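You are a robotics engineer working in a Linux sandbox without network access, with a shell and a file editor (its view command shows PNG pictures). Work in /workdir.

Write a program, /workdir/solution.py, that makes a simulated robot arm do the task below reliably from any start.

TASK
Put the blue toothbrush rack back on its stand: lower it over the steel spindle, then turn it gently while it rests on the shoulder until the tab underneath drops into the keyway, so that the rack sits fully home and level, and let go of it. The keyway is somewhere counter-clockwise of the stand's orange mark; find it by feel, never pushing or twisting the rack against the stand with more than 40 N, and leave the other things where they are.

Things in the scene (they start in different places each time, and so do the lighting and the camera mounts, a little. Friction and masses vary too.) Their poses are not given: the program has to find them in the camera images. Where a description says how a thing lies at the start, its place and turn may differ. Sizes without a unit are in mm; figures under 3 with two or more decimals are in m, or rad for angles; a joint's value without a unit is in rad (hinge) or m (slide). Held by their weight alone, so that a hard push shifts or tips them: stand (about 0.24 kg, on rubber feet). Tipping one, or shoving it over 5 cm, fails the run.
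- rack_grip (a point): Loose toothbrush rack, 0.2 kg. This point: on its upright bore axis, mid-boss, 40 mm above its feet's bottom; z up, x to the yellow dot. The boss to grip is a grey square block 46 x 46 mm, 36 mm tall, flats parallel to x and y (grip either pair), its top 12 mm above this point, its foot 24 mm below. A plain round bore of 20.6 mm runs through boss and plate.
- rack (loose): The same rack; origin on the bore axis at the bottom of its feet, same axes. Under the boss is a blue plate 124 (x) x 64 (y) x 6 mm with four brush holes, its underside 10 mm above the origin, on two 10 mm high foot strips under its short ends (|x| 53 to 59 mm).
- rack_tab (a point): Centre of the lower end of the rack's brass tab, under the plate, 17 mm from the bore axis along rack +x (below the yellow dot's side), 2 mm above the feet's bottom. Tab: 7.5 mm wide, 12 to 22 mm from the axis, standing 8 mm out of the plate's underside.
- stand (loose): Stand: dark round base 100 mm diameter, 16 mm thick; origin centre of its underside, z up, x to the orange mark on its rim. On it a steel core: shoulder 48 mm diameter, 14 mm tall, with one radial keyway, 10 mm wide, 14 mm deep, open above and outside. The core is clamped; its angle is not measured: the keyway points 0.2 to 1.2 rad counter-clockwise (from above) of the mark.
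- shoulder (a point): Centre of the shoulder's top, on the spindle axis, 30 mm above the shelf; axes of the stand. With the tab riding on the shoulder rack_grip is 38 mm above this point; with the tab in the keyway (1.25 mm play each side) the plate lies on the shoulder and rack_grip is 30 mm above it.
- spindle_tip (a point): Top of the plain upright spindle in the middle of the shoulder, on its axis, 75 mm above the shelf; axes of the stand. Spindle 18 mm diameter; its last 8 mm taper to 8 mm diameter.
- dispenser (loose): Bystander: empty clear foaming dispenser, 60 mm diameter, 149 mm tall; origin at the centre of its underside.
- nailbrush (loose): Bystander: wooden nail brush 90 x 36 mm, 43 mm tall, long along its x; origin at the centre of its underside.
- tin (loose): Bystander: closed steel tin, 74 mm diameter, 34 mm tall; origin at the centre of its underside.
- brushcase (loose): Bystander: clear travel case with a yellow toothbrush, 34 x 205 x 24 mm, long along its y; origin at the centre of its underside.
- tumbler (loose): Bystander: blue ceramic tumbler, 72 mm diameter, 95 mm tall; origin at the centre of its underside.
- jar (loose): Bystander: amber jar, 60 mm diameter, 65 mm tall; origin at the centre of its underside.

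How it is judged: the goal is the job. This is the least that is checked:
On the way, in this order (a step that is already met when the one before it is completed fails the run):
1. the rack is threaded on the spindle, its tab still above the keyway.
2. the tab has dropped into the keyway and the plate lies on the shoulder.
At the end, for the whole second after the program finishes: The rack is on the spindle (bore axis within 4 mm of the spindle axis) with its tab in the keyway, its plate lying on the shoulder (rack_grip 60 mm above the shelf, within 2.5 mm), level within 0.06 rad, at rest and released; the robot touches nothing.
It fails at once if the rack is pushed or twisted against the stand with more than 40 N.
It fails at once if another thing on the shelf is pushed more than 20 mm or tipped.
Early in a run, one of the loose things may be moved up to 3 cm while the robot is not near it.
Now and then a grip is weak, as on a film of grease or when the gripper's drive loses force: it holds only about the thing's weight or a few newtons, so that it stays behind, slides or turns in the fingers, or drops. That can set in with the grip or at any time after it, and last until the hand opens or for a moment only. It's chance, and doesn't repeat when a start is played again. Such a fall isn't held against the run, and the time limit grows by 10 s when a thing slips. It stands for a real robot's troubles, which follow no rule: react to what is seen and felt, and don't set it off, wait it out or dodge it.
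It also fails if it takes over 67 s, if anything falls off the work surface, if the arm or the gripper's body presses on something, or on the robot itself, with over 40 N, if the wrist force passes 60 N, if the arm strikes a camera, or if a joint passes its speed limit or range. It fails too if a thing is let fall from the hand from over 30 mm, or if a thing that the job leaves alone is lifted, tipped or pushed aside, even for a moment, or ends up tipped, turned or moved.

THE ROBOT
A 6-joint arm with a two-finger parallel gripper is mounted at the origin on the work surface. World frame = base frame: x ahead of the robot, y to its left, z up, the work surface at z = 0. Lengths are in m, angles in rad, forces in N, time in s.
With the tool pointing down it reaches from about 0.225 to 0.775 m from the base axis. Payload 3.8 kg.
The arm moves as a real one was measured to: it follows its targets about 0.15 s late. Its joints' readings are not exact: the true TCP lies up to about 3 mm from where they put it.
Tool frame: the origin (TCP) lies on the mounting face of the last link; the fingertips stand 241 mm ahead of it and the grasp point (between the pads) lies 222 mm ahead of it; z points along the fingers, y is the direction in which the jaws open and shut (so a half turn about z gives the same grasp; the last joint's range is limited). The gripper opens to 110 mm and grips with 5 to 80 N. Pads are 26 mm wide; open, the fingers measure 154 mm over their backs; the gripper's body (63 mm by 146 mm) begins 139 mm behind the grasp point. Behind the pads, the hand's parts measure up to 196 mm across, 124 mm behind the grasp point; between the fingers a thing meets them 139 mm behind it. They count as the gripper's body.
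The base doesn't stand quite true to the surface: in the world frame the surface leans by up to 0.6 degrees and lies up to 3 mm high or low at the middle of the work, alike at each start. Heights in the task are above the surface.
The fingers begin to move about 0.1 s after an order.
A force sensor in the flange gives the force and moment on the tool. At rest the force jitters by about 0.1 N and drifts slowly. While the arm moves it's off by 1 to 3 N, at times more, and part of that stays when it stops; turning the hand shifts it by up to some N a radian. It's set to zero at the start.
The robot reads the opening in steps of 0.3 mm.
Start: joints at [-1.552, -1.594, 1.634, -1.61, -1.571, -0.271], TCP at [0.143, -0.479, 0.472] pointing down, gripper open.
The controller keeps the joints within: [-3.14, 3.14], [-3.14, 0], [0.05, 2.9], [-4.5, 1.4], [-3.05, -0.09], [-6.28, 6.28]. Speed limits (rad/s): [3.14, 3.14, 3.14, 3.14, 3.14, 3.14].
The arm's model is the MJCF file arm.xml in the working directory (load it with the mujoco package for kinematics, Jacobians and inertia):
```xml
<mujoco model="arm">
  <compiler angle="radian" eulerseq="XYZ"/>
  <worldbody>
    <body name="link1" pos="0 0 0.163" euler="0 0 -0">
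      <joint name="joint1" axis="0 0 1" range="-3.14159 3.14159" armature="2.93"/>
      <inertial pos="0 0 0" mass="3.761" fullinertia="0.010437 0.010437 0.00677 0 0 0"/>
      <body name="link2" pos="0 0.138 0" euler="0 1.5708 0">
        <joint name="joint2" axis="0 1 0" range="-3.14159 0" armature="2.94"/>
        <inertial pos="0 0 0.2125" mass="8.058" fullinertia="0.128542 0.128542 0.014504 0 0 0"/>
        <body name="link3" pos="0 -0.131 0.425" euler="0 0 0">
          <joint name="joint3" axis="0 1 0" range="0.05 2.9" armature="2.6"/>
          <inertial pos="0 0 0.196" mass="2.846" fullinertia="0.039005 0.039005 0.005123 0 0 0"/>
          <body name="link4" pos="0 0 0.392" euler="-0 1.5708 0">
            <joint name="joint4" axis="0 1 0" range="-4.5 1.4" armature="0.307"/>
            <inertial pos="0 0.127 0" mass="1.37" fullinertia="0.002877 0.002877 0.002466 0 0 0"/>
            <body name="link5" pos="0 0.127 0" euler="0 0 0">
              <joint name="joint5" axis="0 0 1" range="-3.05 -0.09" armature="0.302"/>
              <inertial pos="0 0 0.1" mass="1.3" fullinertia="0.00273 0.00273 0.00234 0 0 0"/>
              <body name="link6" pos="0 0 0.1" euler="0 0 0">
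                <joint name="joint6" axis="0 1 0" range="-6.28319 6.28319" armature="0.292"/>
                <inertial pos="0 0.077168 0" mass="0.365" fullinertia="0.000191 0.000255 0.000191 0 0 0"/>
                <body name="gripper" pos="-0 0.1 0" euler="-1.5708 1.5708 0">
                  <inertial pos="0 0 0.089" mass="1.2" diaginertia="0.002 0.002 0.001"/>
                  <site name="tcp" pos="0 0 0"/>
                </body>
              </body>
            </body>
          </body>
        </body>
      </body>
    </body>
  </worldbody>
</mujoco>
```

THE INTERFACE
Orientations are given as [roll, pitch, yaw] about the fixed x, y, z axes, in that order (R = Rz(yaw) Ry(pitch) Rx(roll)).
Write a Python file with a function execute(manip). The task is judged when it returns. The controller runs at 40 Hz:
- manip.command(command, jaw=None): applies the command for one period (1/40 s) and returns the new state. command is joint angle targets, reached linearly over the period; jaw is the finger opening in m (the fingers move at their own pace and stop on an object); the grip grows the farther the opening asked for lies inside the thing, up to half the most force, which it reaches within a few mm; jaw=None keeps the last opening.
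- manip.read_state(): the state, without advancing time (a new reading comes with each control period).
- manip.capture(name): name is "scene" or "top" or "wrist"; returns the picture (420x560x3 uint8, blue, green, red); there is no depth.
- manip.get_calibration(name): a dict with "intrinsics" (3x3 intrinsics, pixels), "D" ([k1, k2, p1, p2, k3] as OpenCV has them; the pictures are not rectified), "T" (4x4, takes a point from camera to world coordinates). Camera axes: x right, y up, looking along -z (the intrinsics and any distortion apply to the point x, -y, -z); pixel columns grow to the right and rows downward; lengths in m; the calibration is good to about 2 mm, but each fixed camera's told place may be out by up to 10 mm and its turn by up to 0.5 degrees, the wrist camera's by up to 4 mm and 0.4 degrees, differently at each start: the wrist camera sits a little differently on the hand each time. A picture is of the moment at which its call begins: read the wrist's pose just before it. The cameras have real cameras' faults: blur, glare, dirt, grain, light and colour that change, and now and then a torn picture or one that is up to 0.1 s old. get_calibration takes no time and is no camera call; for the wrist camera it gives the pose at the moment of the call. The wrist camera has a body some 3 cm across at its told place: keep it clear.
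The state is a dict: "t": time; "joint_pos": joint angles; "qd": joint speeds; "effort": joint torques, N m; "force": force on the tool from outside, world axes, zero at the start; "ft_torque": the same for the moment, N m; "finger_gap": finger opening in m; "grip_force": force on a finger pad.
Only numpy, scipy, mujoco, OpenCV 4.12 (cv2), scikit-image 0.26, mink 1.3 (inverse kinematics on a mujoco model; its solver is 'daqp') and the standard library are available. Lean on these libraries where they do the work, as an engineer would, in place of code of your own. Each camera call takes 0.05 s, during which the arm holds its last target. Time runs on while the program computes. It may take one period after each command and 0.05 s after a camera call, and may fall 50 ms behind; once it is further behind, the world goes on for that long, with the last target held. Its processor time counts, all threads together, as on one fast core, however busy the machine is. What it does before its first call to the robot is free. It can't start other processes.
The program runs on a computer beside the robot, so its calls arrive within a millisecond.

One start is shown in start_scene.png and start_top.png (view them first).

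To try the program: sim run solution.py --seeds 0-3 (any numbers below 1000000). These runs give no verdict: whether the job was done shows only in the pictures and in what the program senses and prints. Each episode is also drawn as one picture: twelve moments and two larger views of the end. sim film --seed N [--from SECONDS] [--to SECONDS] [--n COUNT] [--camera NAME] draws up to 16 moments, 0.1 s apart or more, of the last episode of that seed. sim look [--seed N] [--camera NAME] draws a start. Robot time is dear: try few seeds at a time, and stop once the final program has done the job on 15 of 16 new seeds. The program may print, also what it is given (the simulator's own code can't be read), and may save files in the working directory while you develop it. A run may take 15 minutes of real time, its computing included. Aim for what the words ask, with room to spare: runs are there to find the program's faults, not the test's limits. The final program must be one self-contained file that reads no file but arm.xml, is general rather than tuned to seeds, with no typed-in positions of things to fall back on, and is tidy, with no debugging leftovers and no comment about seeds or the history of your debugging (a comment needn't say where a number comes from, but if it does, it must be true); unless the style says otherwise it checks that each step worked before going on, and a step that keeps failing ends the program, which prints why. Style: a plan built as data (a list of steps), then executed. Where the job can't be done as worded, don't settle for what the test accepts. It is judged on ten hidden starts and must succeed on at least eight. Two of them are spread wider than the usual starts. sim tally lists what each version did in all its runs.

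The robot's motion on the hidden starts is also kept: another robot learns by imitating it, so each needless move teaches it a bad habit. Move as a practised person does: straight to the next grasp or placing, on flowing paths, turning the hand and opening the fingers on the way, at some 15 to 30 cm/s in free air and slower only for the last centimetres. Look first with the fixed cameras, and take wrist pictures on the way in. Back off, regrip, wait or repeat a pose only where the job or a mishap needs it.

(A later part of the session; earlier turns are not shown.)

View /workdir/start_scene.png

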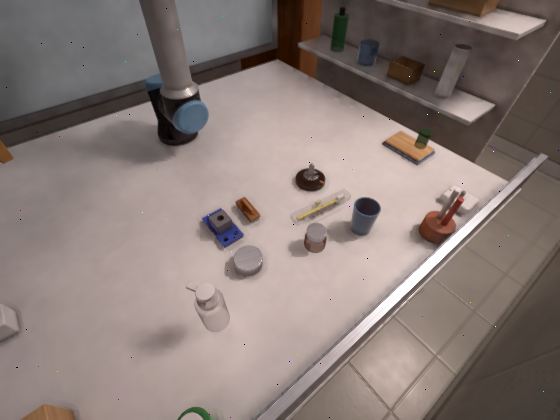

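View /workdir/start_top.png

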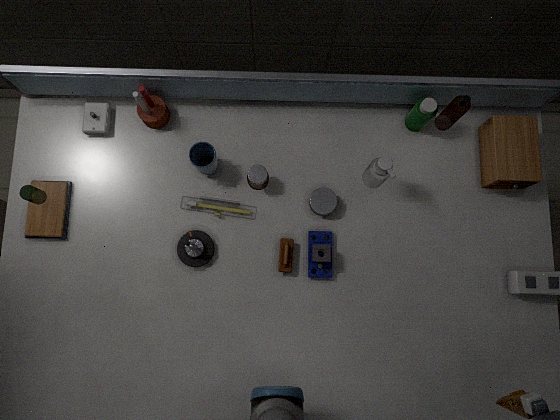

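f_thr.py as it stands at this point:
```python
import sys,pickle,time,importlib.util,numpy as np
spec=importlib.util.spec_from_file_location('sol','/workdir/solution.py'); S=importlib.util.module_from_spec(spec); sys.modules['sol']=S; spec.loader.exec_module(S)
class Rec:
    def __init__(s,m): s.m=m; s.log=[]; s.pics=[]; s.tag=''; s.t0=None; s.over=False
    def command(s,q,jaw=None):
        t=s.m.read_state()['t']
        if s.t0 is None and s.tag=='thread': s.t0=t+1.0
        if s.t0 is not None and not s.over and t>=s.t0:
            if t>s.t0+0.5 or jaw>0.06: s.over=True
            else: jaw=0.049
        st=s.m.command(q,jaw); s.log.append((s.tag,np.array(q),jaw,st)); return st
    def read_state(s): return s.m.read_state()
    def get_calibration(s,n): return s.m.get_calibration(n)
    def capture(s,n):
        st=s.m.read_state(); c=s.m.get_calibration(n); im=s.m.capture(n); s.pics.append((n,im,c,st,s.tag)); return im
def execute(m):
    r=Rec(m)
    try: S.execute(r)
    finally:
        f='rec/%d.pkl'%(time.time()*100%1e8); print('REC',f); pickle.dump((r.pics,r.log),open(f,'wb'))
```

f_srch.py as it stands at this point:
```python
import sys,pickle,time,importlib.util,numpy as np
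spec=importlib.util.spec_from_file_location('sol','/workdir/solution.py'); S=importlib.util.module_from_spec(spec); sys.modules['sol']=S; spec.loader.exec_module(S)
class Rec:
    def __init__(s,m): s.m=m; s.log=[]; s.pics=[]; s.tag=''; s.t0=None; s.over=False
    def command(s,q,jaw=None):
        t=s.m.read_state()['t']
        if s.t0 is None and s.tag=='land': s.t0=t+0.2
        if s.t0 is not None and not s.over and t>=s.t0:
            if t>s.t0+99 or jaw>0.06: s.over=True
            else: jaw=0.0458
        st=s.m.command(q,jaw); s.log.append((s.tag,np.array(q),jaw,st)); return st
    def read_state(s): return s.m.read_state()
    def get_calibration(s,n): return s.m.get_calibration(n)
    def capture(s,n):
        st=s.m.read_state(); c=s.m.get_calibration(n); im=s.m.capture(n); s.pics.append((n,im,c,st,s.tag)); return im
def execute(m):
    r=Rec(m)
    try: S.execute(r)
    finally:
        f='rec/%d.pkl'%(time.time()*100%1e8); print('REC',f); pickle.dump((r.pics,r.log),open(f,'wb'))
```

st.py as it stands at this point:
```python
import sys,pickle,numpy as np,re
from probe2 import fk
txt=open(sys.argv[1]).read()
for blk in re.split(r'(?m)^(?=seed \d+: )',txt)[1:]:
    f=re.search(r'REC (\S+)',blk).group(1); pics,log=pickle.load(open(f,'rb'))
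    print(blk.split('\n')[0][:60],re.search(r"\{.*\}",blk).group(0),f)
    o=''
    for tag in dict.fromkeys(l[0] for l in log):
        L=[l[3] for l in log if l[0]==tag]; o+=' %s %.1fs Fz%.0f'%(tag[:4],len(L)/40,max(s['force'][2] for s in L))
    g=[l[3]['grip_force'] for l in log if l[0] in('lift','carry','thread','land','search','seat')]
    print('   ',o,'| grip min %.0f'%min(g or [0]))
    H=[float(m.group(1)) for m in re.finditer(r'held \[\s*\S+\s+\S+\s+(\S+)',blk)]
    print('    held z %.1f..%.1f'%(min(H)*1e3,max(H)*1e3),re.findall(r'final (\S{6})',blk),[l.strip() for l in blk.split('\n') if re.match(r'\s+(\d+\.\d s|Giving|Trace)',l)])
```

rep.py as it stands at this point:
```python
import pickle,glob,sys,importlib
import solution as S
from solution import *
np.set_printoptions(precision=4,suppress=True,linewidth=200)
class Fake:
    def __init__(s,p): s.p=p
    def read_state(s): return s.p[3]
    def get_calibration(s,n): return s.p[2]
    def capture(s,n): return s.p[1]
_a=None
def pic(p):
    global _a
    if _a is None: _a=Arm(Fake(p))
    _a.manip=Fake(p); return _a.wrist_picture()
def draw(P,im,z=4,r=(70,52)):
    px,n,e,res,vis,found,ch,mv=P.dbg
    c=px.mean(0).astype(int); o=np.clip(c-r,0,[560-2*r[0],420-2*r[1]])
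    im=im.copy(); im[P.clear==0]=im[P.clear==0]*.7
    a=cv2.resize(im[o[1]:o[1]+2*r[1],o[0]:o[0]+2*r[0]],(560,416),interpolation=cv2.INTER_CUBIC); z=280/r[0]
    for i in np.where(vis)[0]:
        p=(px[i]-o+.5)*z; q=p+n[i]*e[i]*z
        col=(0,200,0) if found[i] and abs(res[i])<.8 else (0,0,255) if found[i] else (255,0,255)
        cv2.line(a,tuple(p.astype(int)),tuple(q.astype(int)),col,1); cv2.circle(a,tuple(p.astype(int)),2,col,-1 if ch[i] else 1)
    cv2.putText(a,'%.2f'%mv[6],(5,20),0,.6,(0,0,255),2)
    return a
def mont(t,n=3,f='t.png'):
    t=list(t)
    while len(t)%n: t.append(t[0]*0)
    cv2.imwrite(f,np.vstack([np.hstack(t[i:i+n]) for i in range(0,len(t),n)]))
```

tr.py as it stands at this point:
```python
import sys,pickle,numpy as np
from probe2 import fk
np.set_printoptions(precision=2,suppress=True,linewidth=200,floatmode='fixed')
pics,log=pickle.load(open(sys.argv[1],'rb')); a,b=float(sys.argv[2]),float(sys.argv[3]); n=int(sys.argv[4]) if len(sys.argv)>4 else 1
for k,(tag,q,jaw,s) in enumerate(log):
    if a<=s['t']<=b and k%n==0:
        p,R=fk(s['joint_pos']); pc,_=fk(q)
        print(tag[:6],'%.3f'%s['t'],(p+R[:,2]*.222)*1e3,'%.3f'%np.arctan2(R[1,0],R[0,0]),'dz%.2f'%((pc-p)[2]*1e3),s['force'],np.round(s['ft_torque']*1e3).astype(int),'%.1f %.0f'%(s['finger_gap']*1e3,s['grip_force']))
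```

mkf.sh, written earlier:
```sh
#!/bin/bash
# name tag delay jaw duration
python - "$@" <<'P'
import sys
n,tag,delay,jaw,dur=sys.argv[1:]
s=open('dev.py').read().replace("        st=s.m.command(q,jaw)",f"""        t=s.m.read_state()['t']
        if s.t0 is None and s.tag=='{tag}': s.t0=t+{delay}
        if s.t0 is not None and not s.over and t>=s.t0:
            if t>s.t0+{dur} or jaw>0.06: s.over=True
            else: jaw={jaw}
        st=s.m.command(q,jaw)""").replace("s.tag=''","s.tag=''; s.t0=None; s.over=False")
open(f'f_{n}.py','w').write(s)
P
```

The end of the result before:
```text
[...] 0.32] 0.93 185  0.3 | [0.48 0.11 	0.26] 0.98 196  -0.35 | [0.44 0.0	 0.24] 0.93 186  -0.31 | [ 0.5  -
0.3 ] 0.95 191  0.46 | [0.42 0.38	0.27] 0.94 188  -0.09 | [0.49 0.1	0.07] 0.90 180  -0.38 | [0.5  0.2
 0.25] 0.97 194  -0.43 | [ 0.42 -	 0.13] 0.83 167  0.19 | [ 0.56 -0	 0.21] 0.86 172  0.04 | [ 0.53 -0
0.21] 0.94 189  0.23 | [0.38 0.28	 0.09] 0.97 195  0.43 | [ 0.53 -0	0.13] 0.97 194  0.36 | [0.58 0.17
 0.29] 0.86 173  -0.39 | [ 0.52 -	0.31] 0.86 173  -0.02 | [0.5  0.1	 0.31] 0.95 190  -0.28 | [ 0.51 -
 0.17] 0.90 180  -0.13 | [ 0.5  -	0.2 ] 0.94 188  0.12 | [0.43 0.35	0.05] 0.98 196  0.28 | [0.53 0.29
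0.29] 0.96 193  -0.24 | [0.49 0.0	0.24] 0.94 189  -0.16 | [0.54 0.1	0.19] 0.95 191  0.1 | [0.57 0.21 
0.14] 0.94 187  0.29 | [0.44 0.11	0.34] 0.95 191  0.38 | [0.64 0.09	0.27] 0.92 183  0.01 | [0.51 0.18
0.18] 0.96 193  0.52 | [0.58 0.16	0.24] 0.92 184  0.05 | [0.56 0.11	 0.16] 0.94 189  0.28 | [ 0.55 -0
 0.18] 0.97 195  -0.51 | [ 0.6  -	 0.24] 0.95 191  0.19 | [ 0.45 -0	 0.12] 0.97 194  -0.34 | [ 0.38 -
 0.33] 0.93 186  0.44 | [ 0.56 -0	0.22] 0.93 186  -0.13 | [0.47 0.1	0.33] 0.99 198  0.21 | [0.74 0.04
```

```bash
cd /workdir; ./mkf.sh drop2 carry 1.3 0.049 0.35; ./mkf.sh drop3 carry 2.0 0.049 0.35; ./mkf.sh srch search 0.3 0.0465 99
(sim run f_thr.py --seeds 108 >o1.txt & sim run f_drop2.py --seeds 109,110 > o2.txt; wait;  sim run f_srch.py --seeds 111 > o3.txt; sim run f_drop3.py --seeds 112,101 > o4.txt); cat o[1-4].txt > o.txt; python st.py o.txt; grep  "relocate\|^seed\|touch\|home\|drop" o.txt | cut -c1-130
```

```text
seed 108: ran (19.35 s, 0.17 s of it while the program compu {'wrist_N': 13.64, 'joint_speed': 0.35} rec/21793189.pkl
     reac 4.8s Fz3 grip 0.6s Fz6 lift 0.2s Fz6 carr 1.9s Fz-0 thre 1.6s Fz12 let  0.2s Fz9 relo 1.1s Fz1 rewi 0.5s Fz4 land 0.9s Fz3 sear 3.0s Fz8 seat 0.8s Fz4 rele 0.2s Fz7 with 0.8s Fz2 | grip min 0
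    held z -45.4..-40.5 ['0.0085'] ['8.5 s, thread: the rack is not between the fingers', '18.0 s: the rack sits home on its stand.']
seed 109: ran (21.07 s, 0.07 s of it while the program compu {'wrist_N': 7.16, 'joint_speed': 0.32} rec/21793440.pkl
     reac 4.3s Fz3 grip 0.6s Fz5 lift 0.5s Fz6 carr 3.5s Fz2 let  0.2s Fz1 relo 0.2s Fz1 thre 1.7s Fz-1 land 1.3s Fz4 sear 4.3s Fz7 seat 0.7s Fz3 rele 0.2s Fz7 with 0.8s Fz2 | grip min 0
    held z -41.3..-40.5 ['0.0076'] ['5.6 s, carry: the rack is not between the fingers', '19.7 s: the rack sits home on its stand.']
seed 110: ran (21.94 s, 1.12 s of it while the program compu {'wrist_N': 4.76, 'joint_speed': 0.36} rec/21795027.pkl
     reac 11.6s Fz4 grip 0.3s Fz4 lift 0.2s Fz5 carr 1.7s Fz2 let  0.3s Fz3 relo 2.7s Fz3 | grip min 0
    held z -41.3..-40.4 [] ['6.1 s, carry: the rack is not between the fingers', '17.3 s, reach: the wrist camera could not make out the rack', '18.6 s, relocate: the rack is not seen lying upright anywhere', '19.2 s, relocate: the rack is not seen lying upright anywhere', '20.0 s, relocate: the rack is not seen lying upright anywhere', "Giving up: 'relocate' failed 3 times."]
seed 111: ran (18.02 s, 0.09 s of it while the program compu {'wrist_N': 8.82, 'joint_speed': 0.32} rec/21800040.pkl
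     reac 3.9s Fz3 grip 0.3s Fz4 lift 0.2s Fz5 carr 2.1s Fz1 thre 1.7s Fz-1 land 1.1s Fz4 sear 1.8s Fz10 seat 3.7s Fz3 rele 0.2s Fz4 with 0.8s Fz3 | grip min 0
    held z -42.7..-36.5 ['0.0076'] ['16.7 s: the rack sits home on its stand.']
seed 112: stopped at 32.69 s: the force at the wrist passed  {'wrist_N': 69.36, 'joint_speed': 0.42} rec/21815559.pkl
     reac 21.6s Fz70 grip 0.3s Fz4 lift 0.2s Fz4 carr 2.2s Fz3 let  0.2s Fz2 relo 3.5s Fz2 | grip min 0
    held z -45.2..-42.4 [] ['7.4 s, carry: the rack is not between the fingers', '18.7 s, reach: the wrist camera could not make out the rack', '30.0 s, reach: the wrist camera could not make out the rack']
seed 101: ran (15.94 s, 0.17 s of it while the program compu {'wrist_N': 5.93, 'joint_speed': 0.3} rec/21806237.pkl
     reac 3.2s Fz4 grip 0.6s Fz6 lift 0.2s Fz7 carr 2.2s Fz1 thre 0.1s Fz-0 let  0.2s Fz0 relo 1.1s Fz1 rewi 0.7s Fz4 land 1.3s Fz2 sear 2.1s Fz5 seat 0.8s Fz1 rele 0.2s Fz4 with 0.8s Fz2 | grip min 0
    held z -40.4..-39.3 ['0.0099'] ['5.5 s, thread: the rack is not between the fingers', '14.6 s: the rack sits home on its stand.']
seed 108: ran (19.35 s, 0.17 s of it while the program computed)
    DBG 8.82 relocate wrist [ 0.4481 -0.2344  0.0028  0.      0.3409] 0.25 42 -1.7707080246509577e-09
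    DBG 9.84 relocate raised wrist [ 0.4515 -0.2325  0.0227 -0.0012  0.4213] 0.92 191 -0.09544257805461975
    DBG 13.18 touch [ 0.0023  0.      0.0289  0.0001 -0.0055  0.0071]
    DBG 16.23 drop [ 0.0008 -0.0006  0.0274  0.0004 -0.0056  0.8067] False
    DBG 17.00 home [ 0.0008 -0.0007  0.0215  0.0002 -0.0055  0.8081] 0.007444237152243877
    18.0 s: the rack sits home on its stand.
seed 108 drawn, picture: /workdir/pics/film_19_108.png
seed 109: ran (21.07 s, 0.07 s of it while the program computed)
    DBG 5.97 relocate wrist [ 0.4359  0.1032 -0.0046  0.      2.8651] 0.88 174 7.778280020076522e-09
    DBG 13.78 touch [ 0.      0.0002  0.0277 -0.      0.      0.0012]
    DBG 18.05 drop [-0.0046 -0.0017  0.0261  0.0003  0.0003  1.2022] False
    DBG 18.73 home [-0.0031  0.0025  0.0196  0.0002  0.0003  1.2043] 0.008066111290367488
    19.7 s: the rack sits home on its stand.
seed 110: ran (21.94 s, 1.12 s of it while the program computed)
    DBG 6.41 relocate wrist [ 0.4694  0.1598 -0.0001  0.      0.2497] 0.36 74 -2.384869635108089e-09
    DBG 7.31 relocate raised wrist [0.4666 0.1706 0.0065 0.4275 0.2075] 0.57 115 -0.017616915314271342
    DBG 17.50 relocate wrist [0.4699 0.1568 0.0312 0.     0.3128] 0.23 36 5.754183352024711e-09
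    DBG 18.57 relocate raised wrist [ 0.4633  0.1914  0.0315 -0.0823  0.1352] 0.35 73 0.3556780618998381
    DBG 18.57 relocate scene [ 0.4658  0.1852  0.0006 -0.      0.3271] 0.32 58 9.99694993453204e-10
    DBG 18.57 relocate top [ 0.3342 -0.0816  0.0006 -0.     -0.0029] 0.32 67 -6.018017195685843e-10
    18.6 s, relocate: the rack is not seen lying upright anywhere
    DBG 19.14 relocate wrist [0.4651 0.1789 0.0357 0.     0.0357] 0.21 44 -3.1811437928297437e-09
    DBG 19.22 relocate raised wrist [ 0.4631  0.1904  0.028  -0.0789  0.1506] 0.36 75 0.2931325544131538
    DBG 19.22 relocate scene [ 0.4657  0.186   0.0006 -0.      0.3065] 0.33 59 1.6607835107151914e-09
    DBG 19.22 relocate top [ 0.3351 -0.0785  0.0286  0.      0.0091] 0.35 73 -2.143086597072852e-09
    19.2 s, relocate: the rack is not seen lying upright anywhere
    DBG 19.92 relocate wrist [ 0.4596  0.1735 -0.0117 -0.     -0.0552] 0.18 38 1.7924983719552756e-09
    DBG 19.99 relocate raised wrist [ 0.463   0.1912  0.0332 -0.0864  0.1376] 0.35 72 0.34003960556337764
    DBG 19.99 relocate scene [ 0.4651  0.1861  0.0006 -0.      0.3034] 0.34 61 5.801952251971443e-10
    DBG 19.99 relocate top [ 0.3342 -0.078   0.0286  0.      0.0231] 0.31 67 2.603881554819054e-10
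    20.0 s, relocate: the rack is not seen lying upright anywhere
    Giving up: 'relocate' failed 3 times.
seed 109 drawn, picture: /workdir/pics/film_21_109.png
seed 110 drawn, picture: /workdir/pics/film_21_110.png
seed 111: ran (18.02 s, 0.09 s of it while the program computed)
    DBG 10.14 touch [ 0.     -0.0002  0.0293  0.0001  0.     -0.0011]
    DBG 11.92 drop [ 0.0009  0.0012  0.0277 -0.      0.0001  0.4004] False
    DBG 15.64 home [ 0.0003 -0.0002  0.0217 -0.0003  0.0001  0.4215] 0.007595379979613903
    16.7 s: the rack sits home on its stand.
seed 111 drawn, picture: /workdir/pics/film_22_111.png
seed 112: stopped at 32.69 s: the force at the wrist passed 60 N (32.69 s, 0.38 s of it while the program computed)
    DBG 7.79 relocate wrist [ 0.7078 -0.1264  0.0761 -0.     -0.0777] 0.14 12 -2.8803814888789248e-09
    DBG 8.69 relocate raised wrist [ 0.7083  0.0652  0.0048 -0.7762  2.6834] 0.24 44 -0.009207139671453035
    DBG 8.69 relocate scene [0.7608 0.0216 0.0264 0.     2.5372] 0.29 48 -3.249893465451237e-09
    DBG 8.69 relocate top [ 0.5518  0.0902 -0.0016  0.      2.7668] 0.50 105 -3.5646341434159012e-09
    DBG 18.88 relocate wrist [ 0.5446  0.0879 -0.0021  0.     -0.0666] 0.21 40 3.0206064316473658e-09
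    DBG 19.96 relocate raised wrist [ 0.5395  0.0936 -0.0308 -0.3781  2.8624] 0.54 97 -0.41698542037573705
    DBG 30.13 relocate wrist [ 0.5189  0.208  -0.0127 -0.      2.7322] 0.34 28 9.344480744744033e-11
    DBG 31.33 relocate raised wrist [ 0.5373  0.1024 -0.05    0.3789 -0.242 ] 0.49 91 0.4383061148402039
seed 101: ran (15.94 s, 0.17 s of it while the program computed)
    DBG 5.87 relocate wrist [ 0.5755  0.1057  0.0246 -0.     -0.113 ] 0.58 98 -4.603293302096745e-09
    DBG 6.82 relocate raised wrist [ 0.576   0.1052  0.025  -0.0363 -0.0919] 0.85 176 -0.09539063441052464
    DBG 10.64 touch [ 0.0039  0.0007  0.0279 -0.0001  0.0002  0.0089]
    DBG 12.74 drop [ 0.0029  0.0005  0.0264  0.0002 -0.      0.4971] False
    DBG 13.59 home [ 0.0038  0.0007  0.0196  0.0001 -0.0003  0.5003] 0.008279557800329254
    14.6 s: the rack sits home on its stand.
seed 101 drawn, picture: /workdir/pics/film_24_101.png
seed 112 drawn, picture: /workdir/pics/film_24_112.png
```

View /workdir/pics/film_21_110.png

View /workdir/pics/film_24_112.png

```bash
cd /workdir; python - <<'E'
from rep import *
T=[]
for f in ('21795027','21815559','21793189'):
    pics,log=pickle.load(open(f'rec/{f}.pkl','rb'))
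    T+=[p[1] for p in pics if p[4]=='relocate'][:2]+[[p[1] for p in pics if p[4]=='reach'][-1]]
mont(T)
E
grep -B3 -A12 "6.1 s, carry" o2.txt | cut -c1-130; python tr.py rec/21800040.pkl 10.1 15.8 6
```

View /workdir/t.png

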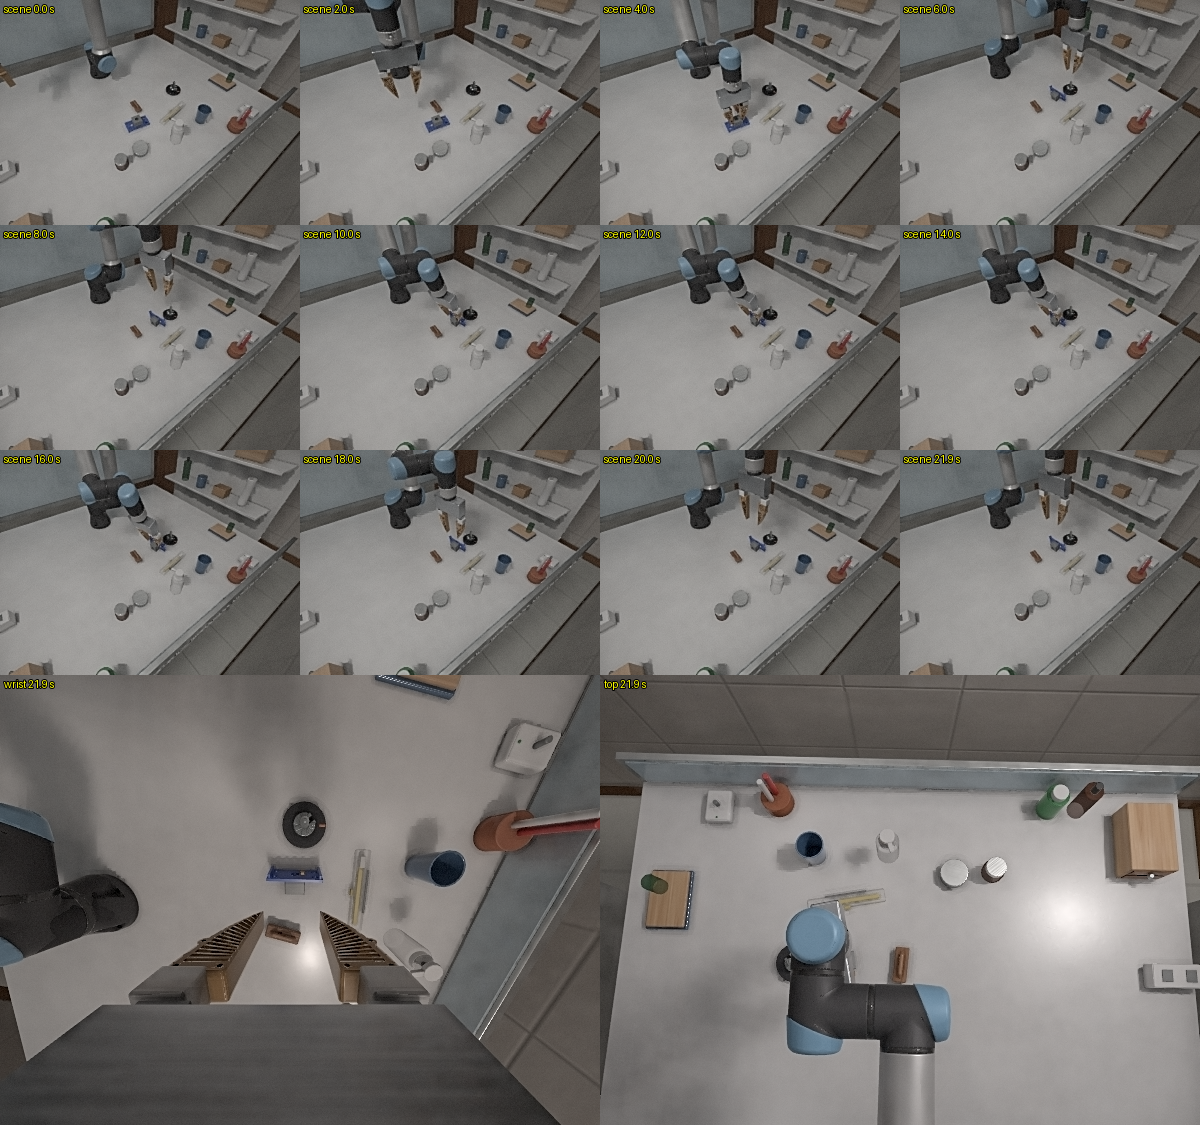

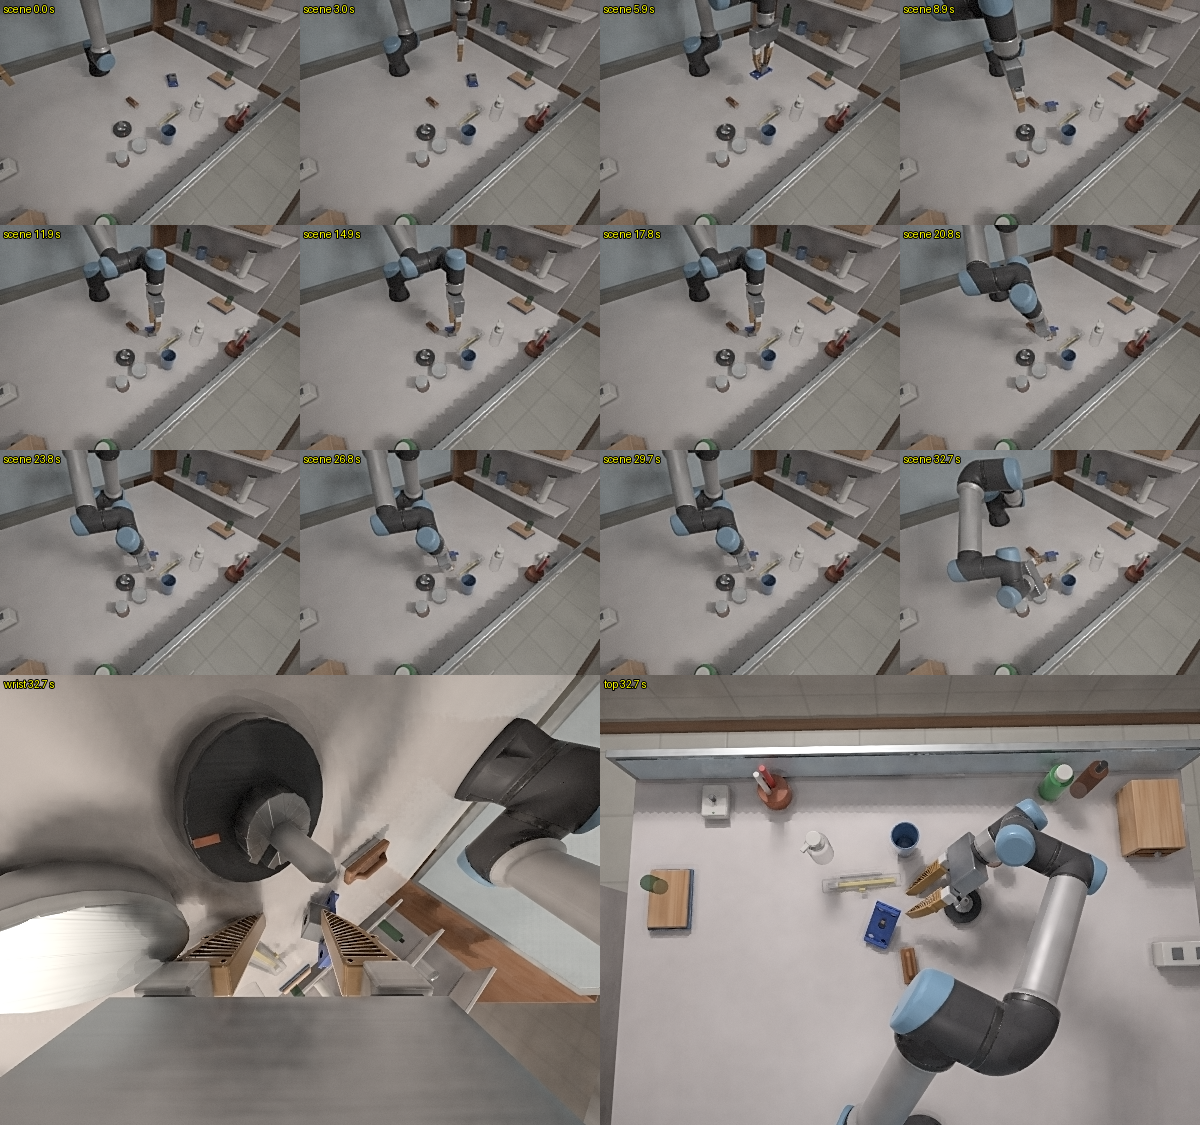

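```text
    DBG 5.53 stand [0.4615 0.2801 0.0006 0.     0.1952] 0.96 193 [0.4917 0.1907 0.1648] 0.22655555786608683
    DBG 5.83 held [-0.      0.0007 -0.0411 -0.      1.5701] 0.17 22 -0.013
    DBG 5.83 stand [0.4614 0.2873 0.0006 0.     0.1952] 0.87 136 [0.4703 0.2527 0.1576] 0.20289040628070612
    6.1 s, carry: the rack is not between the fingers
    DBG 6.41 relocate wrist [ 0.4694  0.1598 -0.0001  0.      0.2497] 0.36 74 -2.384869635108089e-09
    DBG 7.31 relocate raised wrist [0.4666 0.1706 0.0065 0.4275 0.2075] 0.57 115 -0.017616915314271342
    DBG 8.05 rack [ 0.4667  0.1771  0.0075 -0.5476 -2.9548] 0.33 68 [0.4746 0.1729 0.2322] -0.11
    DBG 8.38 rack [ 0.464   0.1701 -0.0058 -0.4234 -2.9612] 0.28 55 [0.4776 0.1234 0.1745] -0.05
    DBG 8.68 rack [ 0.4629  0.1762 -0.0089 -0.4548 -2.9473] 0.34 65 [0.4746 0.1261 0.1125] -0.01
    DBG 9.00 rack [ 0.4658  0.17   -0.0033 -0.3683 -2.9772] 0.26 44 [0.4728 0.1343 0.0874] -0.02
    DBG 9.30 rack [ 0.4661  0.1708 -0.0032 -0.3911 -2.9728] 0.28 46 [0.4726 0.1353 0.0848] -0.03
    DBG 9.62 rack [ 0.4663  0.1703 -0.0044 -0.378  -2.9743] 0.26 44 [0.4726 0.1354 0.0847] -0.02
    DBG 9.93 rack [ 0.4664  0.1706 -0.0045 -0.3839 -2.9734] 0.28 46 [0.4726 0.1354 0.0847] -0.03
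    DBG 10.25 rack [ 0.4665  0.1709 -0.0027 -0.3922 -2.9792] 0.28 46 [0.4726 0.1354 0.0847] -0.04
    DBG 10.55 rack [ 0.4664  0.1708 -0.0035 -0.3899 -2.9721] 0.28 47 [0.4726 0.1354 0.0847] -0.03
    DBG 10.88 rack [ 0.4666  0.1706 -0.005  -0.383  -2.9782] 0.26 43 [0.4726 0.1354 0.0847] -0.03
search 10.217 [ 438.82 -247.35   70.74] 2.035 dz-0.60 [-2.35  2.20  9.06] [638 683  -7] 43.8 40
search 10.367 [ 438.79 -247.19   70.78] 2.060 dz-0.15 [0.38 0.81 5.60] [  44 -267  -23] 43.8 40
search 10.517 [ 438.44 -246.82   70.87] 2.102 dz-0.18 [0.77 0.57 2.30] [-154 -153  -10] 43.8 40
search 10.667 [ 438.28 -246.64   70.70] 2.147 dz-0.11 [-0.26  0.26 -0.14] [-52  48  12] 46.5 0
search 10.817 [ 438.29 -246.61   70.53] 2.178 dz-0.22 [-0.34  0.78  0.31] [-41  33  -1] 46.5 0
search 10.967 [ 438.28 -246.63   70.30] 2.192 dz-0.24 [-0.59  0.76  0.76] [-28  82  -3] 46.5 1
search 11.117 [ 438.31 -246.65   70.09] 2.212 dz-0.25 [-0.32  0.51  1.35] [ 15 133   7] 46.5 1
search 11.267 [ 438.31 -246.66   69.92] 2.243 dz-0.22 [-0.88  0.61  2.20] [ 50 166  -4] 46.5 1
search 11.417 [ 438.33 -246.65   69.79] 2.286 dz-0.19 [-1.21  1.18  2.48] [ 61 206  -8] 46.5 1
search 11.567 [ 438.33 -246.64   69.69] 2.330 dz-0.18 [-0.98  1.01  2.53] [ 65 201  -6] 46.5 1
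search 11.717 [ 438.32 -246.65   69.61] 2.375 dz-0.16 [-1.64  1.38  2.01] [ 72 219 -10] 46.5 1
search 11.867 [ 438.33 -246.65   69.53] 2.420 dz-0.19 [-1.42  1.45  1.72] [ 30 190  -2] 46.5 1
seat 12.017 [ 438.34 -246.56   69.23] 2.462 dz-0.81 [-0.35  1.20  0.73] [ -4 -50   9] 46.5 0
seat 12.167 [ 438.41 -246.61   68.34] 2.477 dz-1.09 [-0.86  2.10  1.03] [-18  -8  -7] 46.5 0
seat 12.317 [ 438.40 -246.62   67.21] 2.479 dz-0.99 [-0.81  2.11  1.07] [-49   7  -2] 46.5 0
seat 12.467 [ 438.44 -246.63   66.17] 2.480 dz-1.03 [-0.79  2.09  0.93] [-41  10  -4] 46.5 0
seat 12.617 [ 438.46 -246.67   65.09] 2.480 dz-0.94 [-0.76  1.64  1.02] [-44  10  -7] 46.5 0
seat 12.767 [ 438.47 -246.66   64.16] 2.480 dz-0.68 [-1.11  1.60  1.00] [-48  24 -10] 46.5 0
seat 12.917 [ 438.48 -246.66   63.51] 2.480 dz-0.49 [-0.98  1.35  1.23] [-50  25  -2] 46.5 0
seat 13.067 [ 438.50 -246.67   63.04] 2.480 dz-0.36 [-0.83  1.92  1.23] [-57  38   7] 46.5 0
seat 13.217 [ 438.51 -246.69   62.70] 2.480 dz-0.35 [-0.64  1.88  1.05] [-60  22  -2] 46.5 0
seat 13.367 [ 438.53 -246.71   62.38] 2.480 dz-0.37 [-0.86  1.99  1.05] [-64  25  -3] 46.5 0
seat 13.517 [ 438.53 -246.72   62.03] 2.480 dz-0.37 [-1.12  1.96  1.41] [-63  23   2] 46.5 0
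seat 13.667 [ 438.54 -246.72   61.68] 2.480 dz-0.36 [-0.59  1.84  1.30] [-67  34   5] 46.5 0
seat 13.817 [ 438.56 -246.72   61.34] 2.480 dz-0.37 [-0.43  1.94  1.00] [-61  37   3] 46.5 0
seat 13.967 [ 438.55 -246.73   60.99] 2.480 dz-0.38 [-0.61  1.63  1.39] [-69  36   2] 46.5 0
seat 14.117 [ 438.57 -246.75   60.64] 2.480 dz-0.38 [-1.00  2.15  1.43] [-71  37  -5] 46.5 0
seat 14.267 [ 438.59 -246.77   60.30] 2.480 dz-0.39 [-0.58  1.52  1.04] [-66  40   8] 46.5 0
seat 14.417 [ 438.58 -246.77   59.93] 2.480 dz-0.37 [-0.65  1.73  1.42] [-70  30   1] 46.5 0
seat 14.567 [ 438.59 -246.78   59.59] 2.480 dz-0.37 [-0.67  1.77  1.16] [-65  33   5] 46.5 0
seat 14.717 [ 438.60 -246.78   59.24] 2.480 dz-0.37 [-0.78  1.95  1.22] [-64  38   8] 46.5 0
seat 14.867 [ 438.62 -246.80   58.92] 2.480 dz-0.40 [-0.50  2.05  1.13] [-71  38  -7] 46.5 0
seat 15.017 [ 438.61 -246.79   58.53] 2.480 dz-0.38 [-0.56  1.67  1.26] [-68  38 -14] 46.5 0
seat 15.167 [ 438.63 -246.82   58.19] 2.480 dz-0.38 [-0.46  1.55  1.37] [-74  36   4] 46.5 0
seat 15.317 [ 438.63 -246.80   57.84] 2.480 dz-0.36 [-0.40  1.93  1.06] [-67  43   6] 46.5 0
seat 15.467 [ 438.62 -246.80   57.50] 2.480 dz-0.35 [-1.13  1.76  1.05] [-73  42   2] 46.5 0
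seat 15.617 [ 438.66 -246.85   57.20] 2.480 dz-0.39 [-1.21  1.38  2.07] [ -1 100   6] 46.5 1
```

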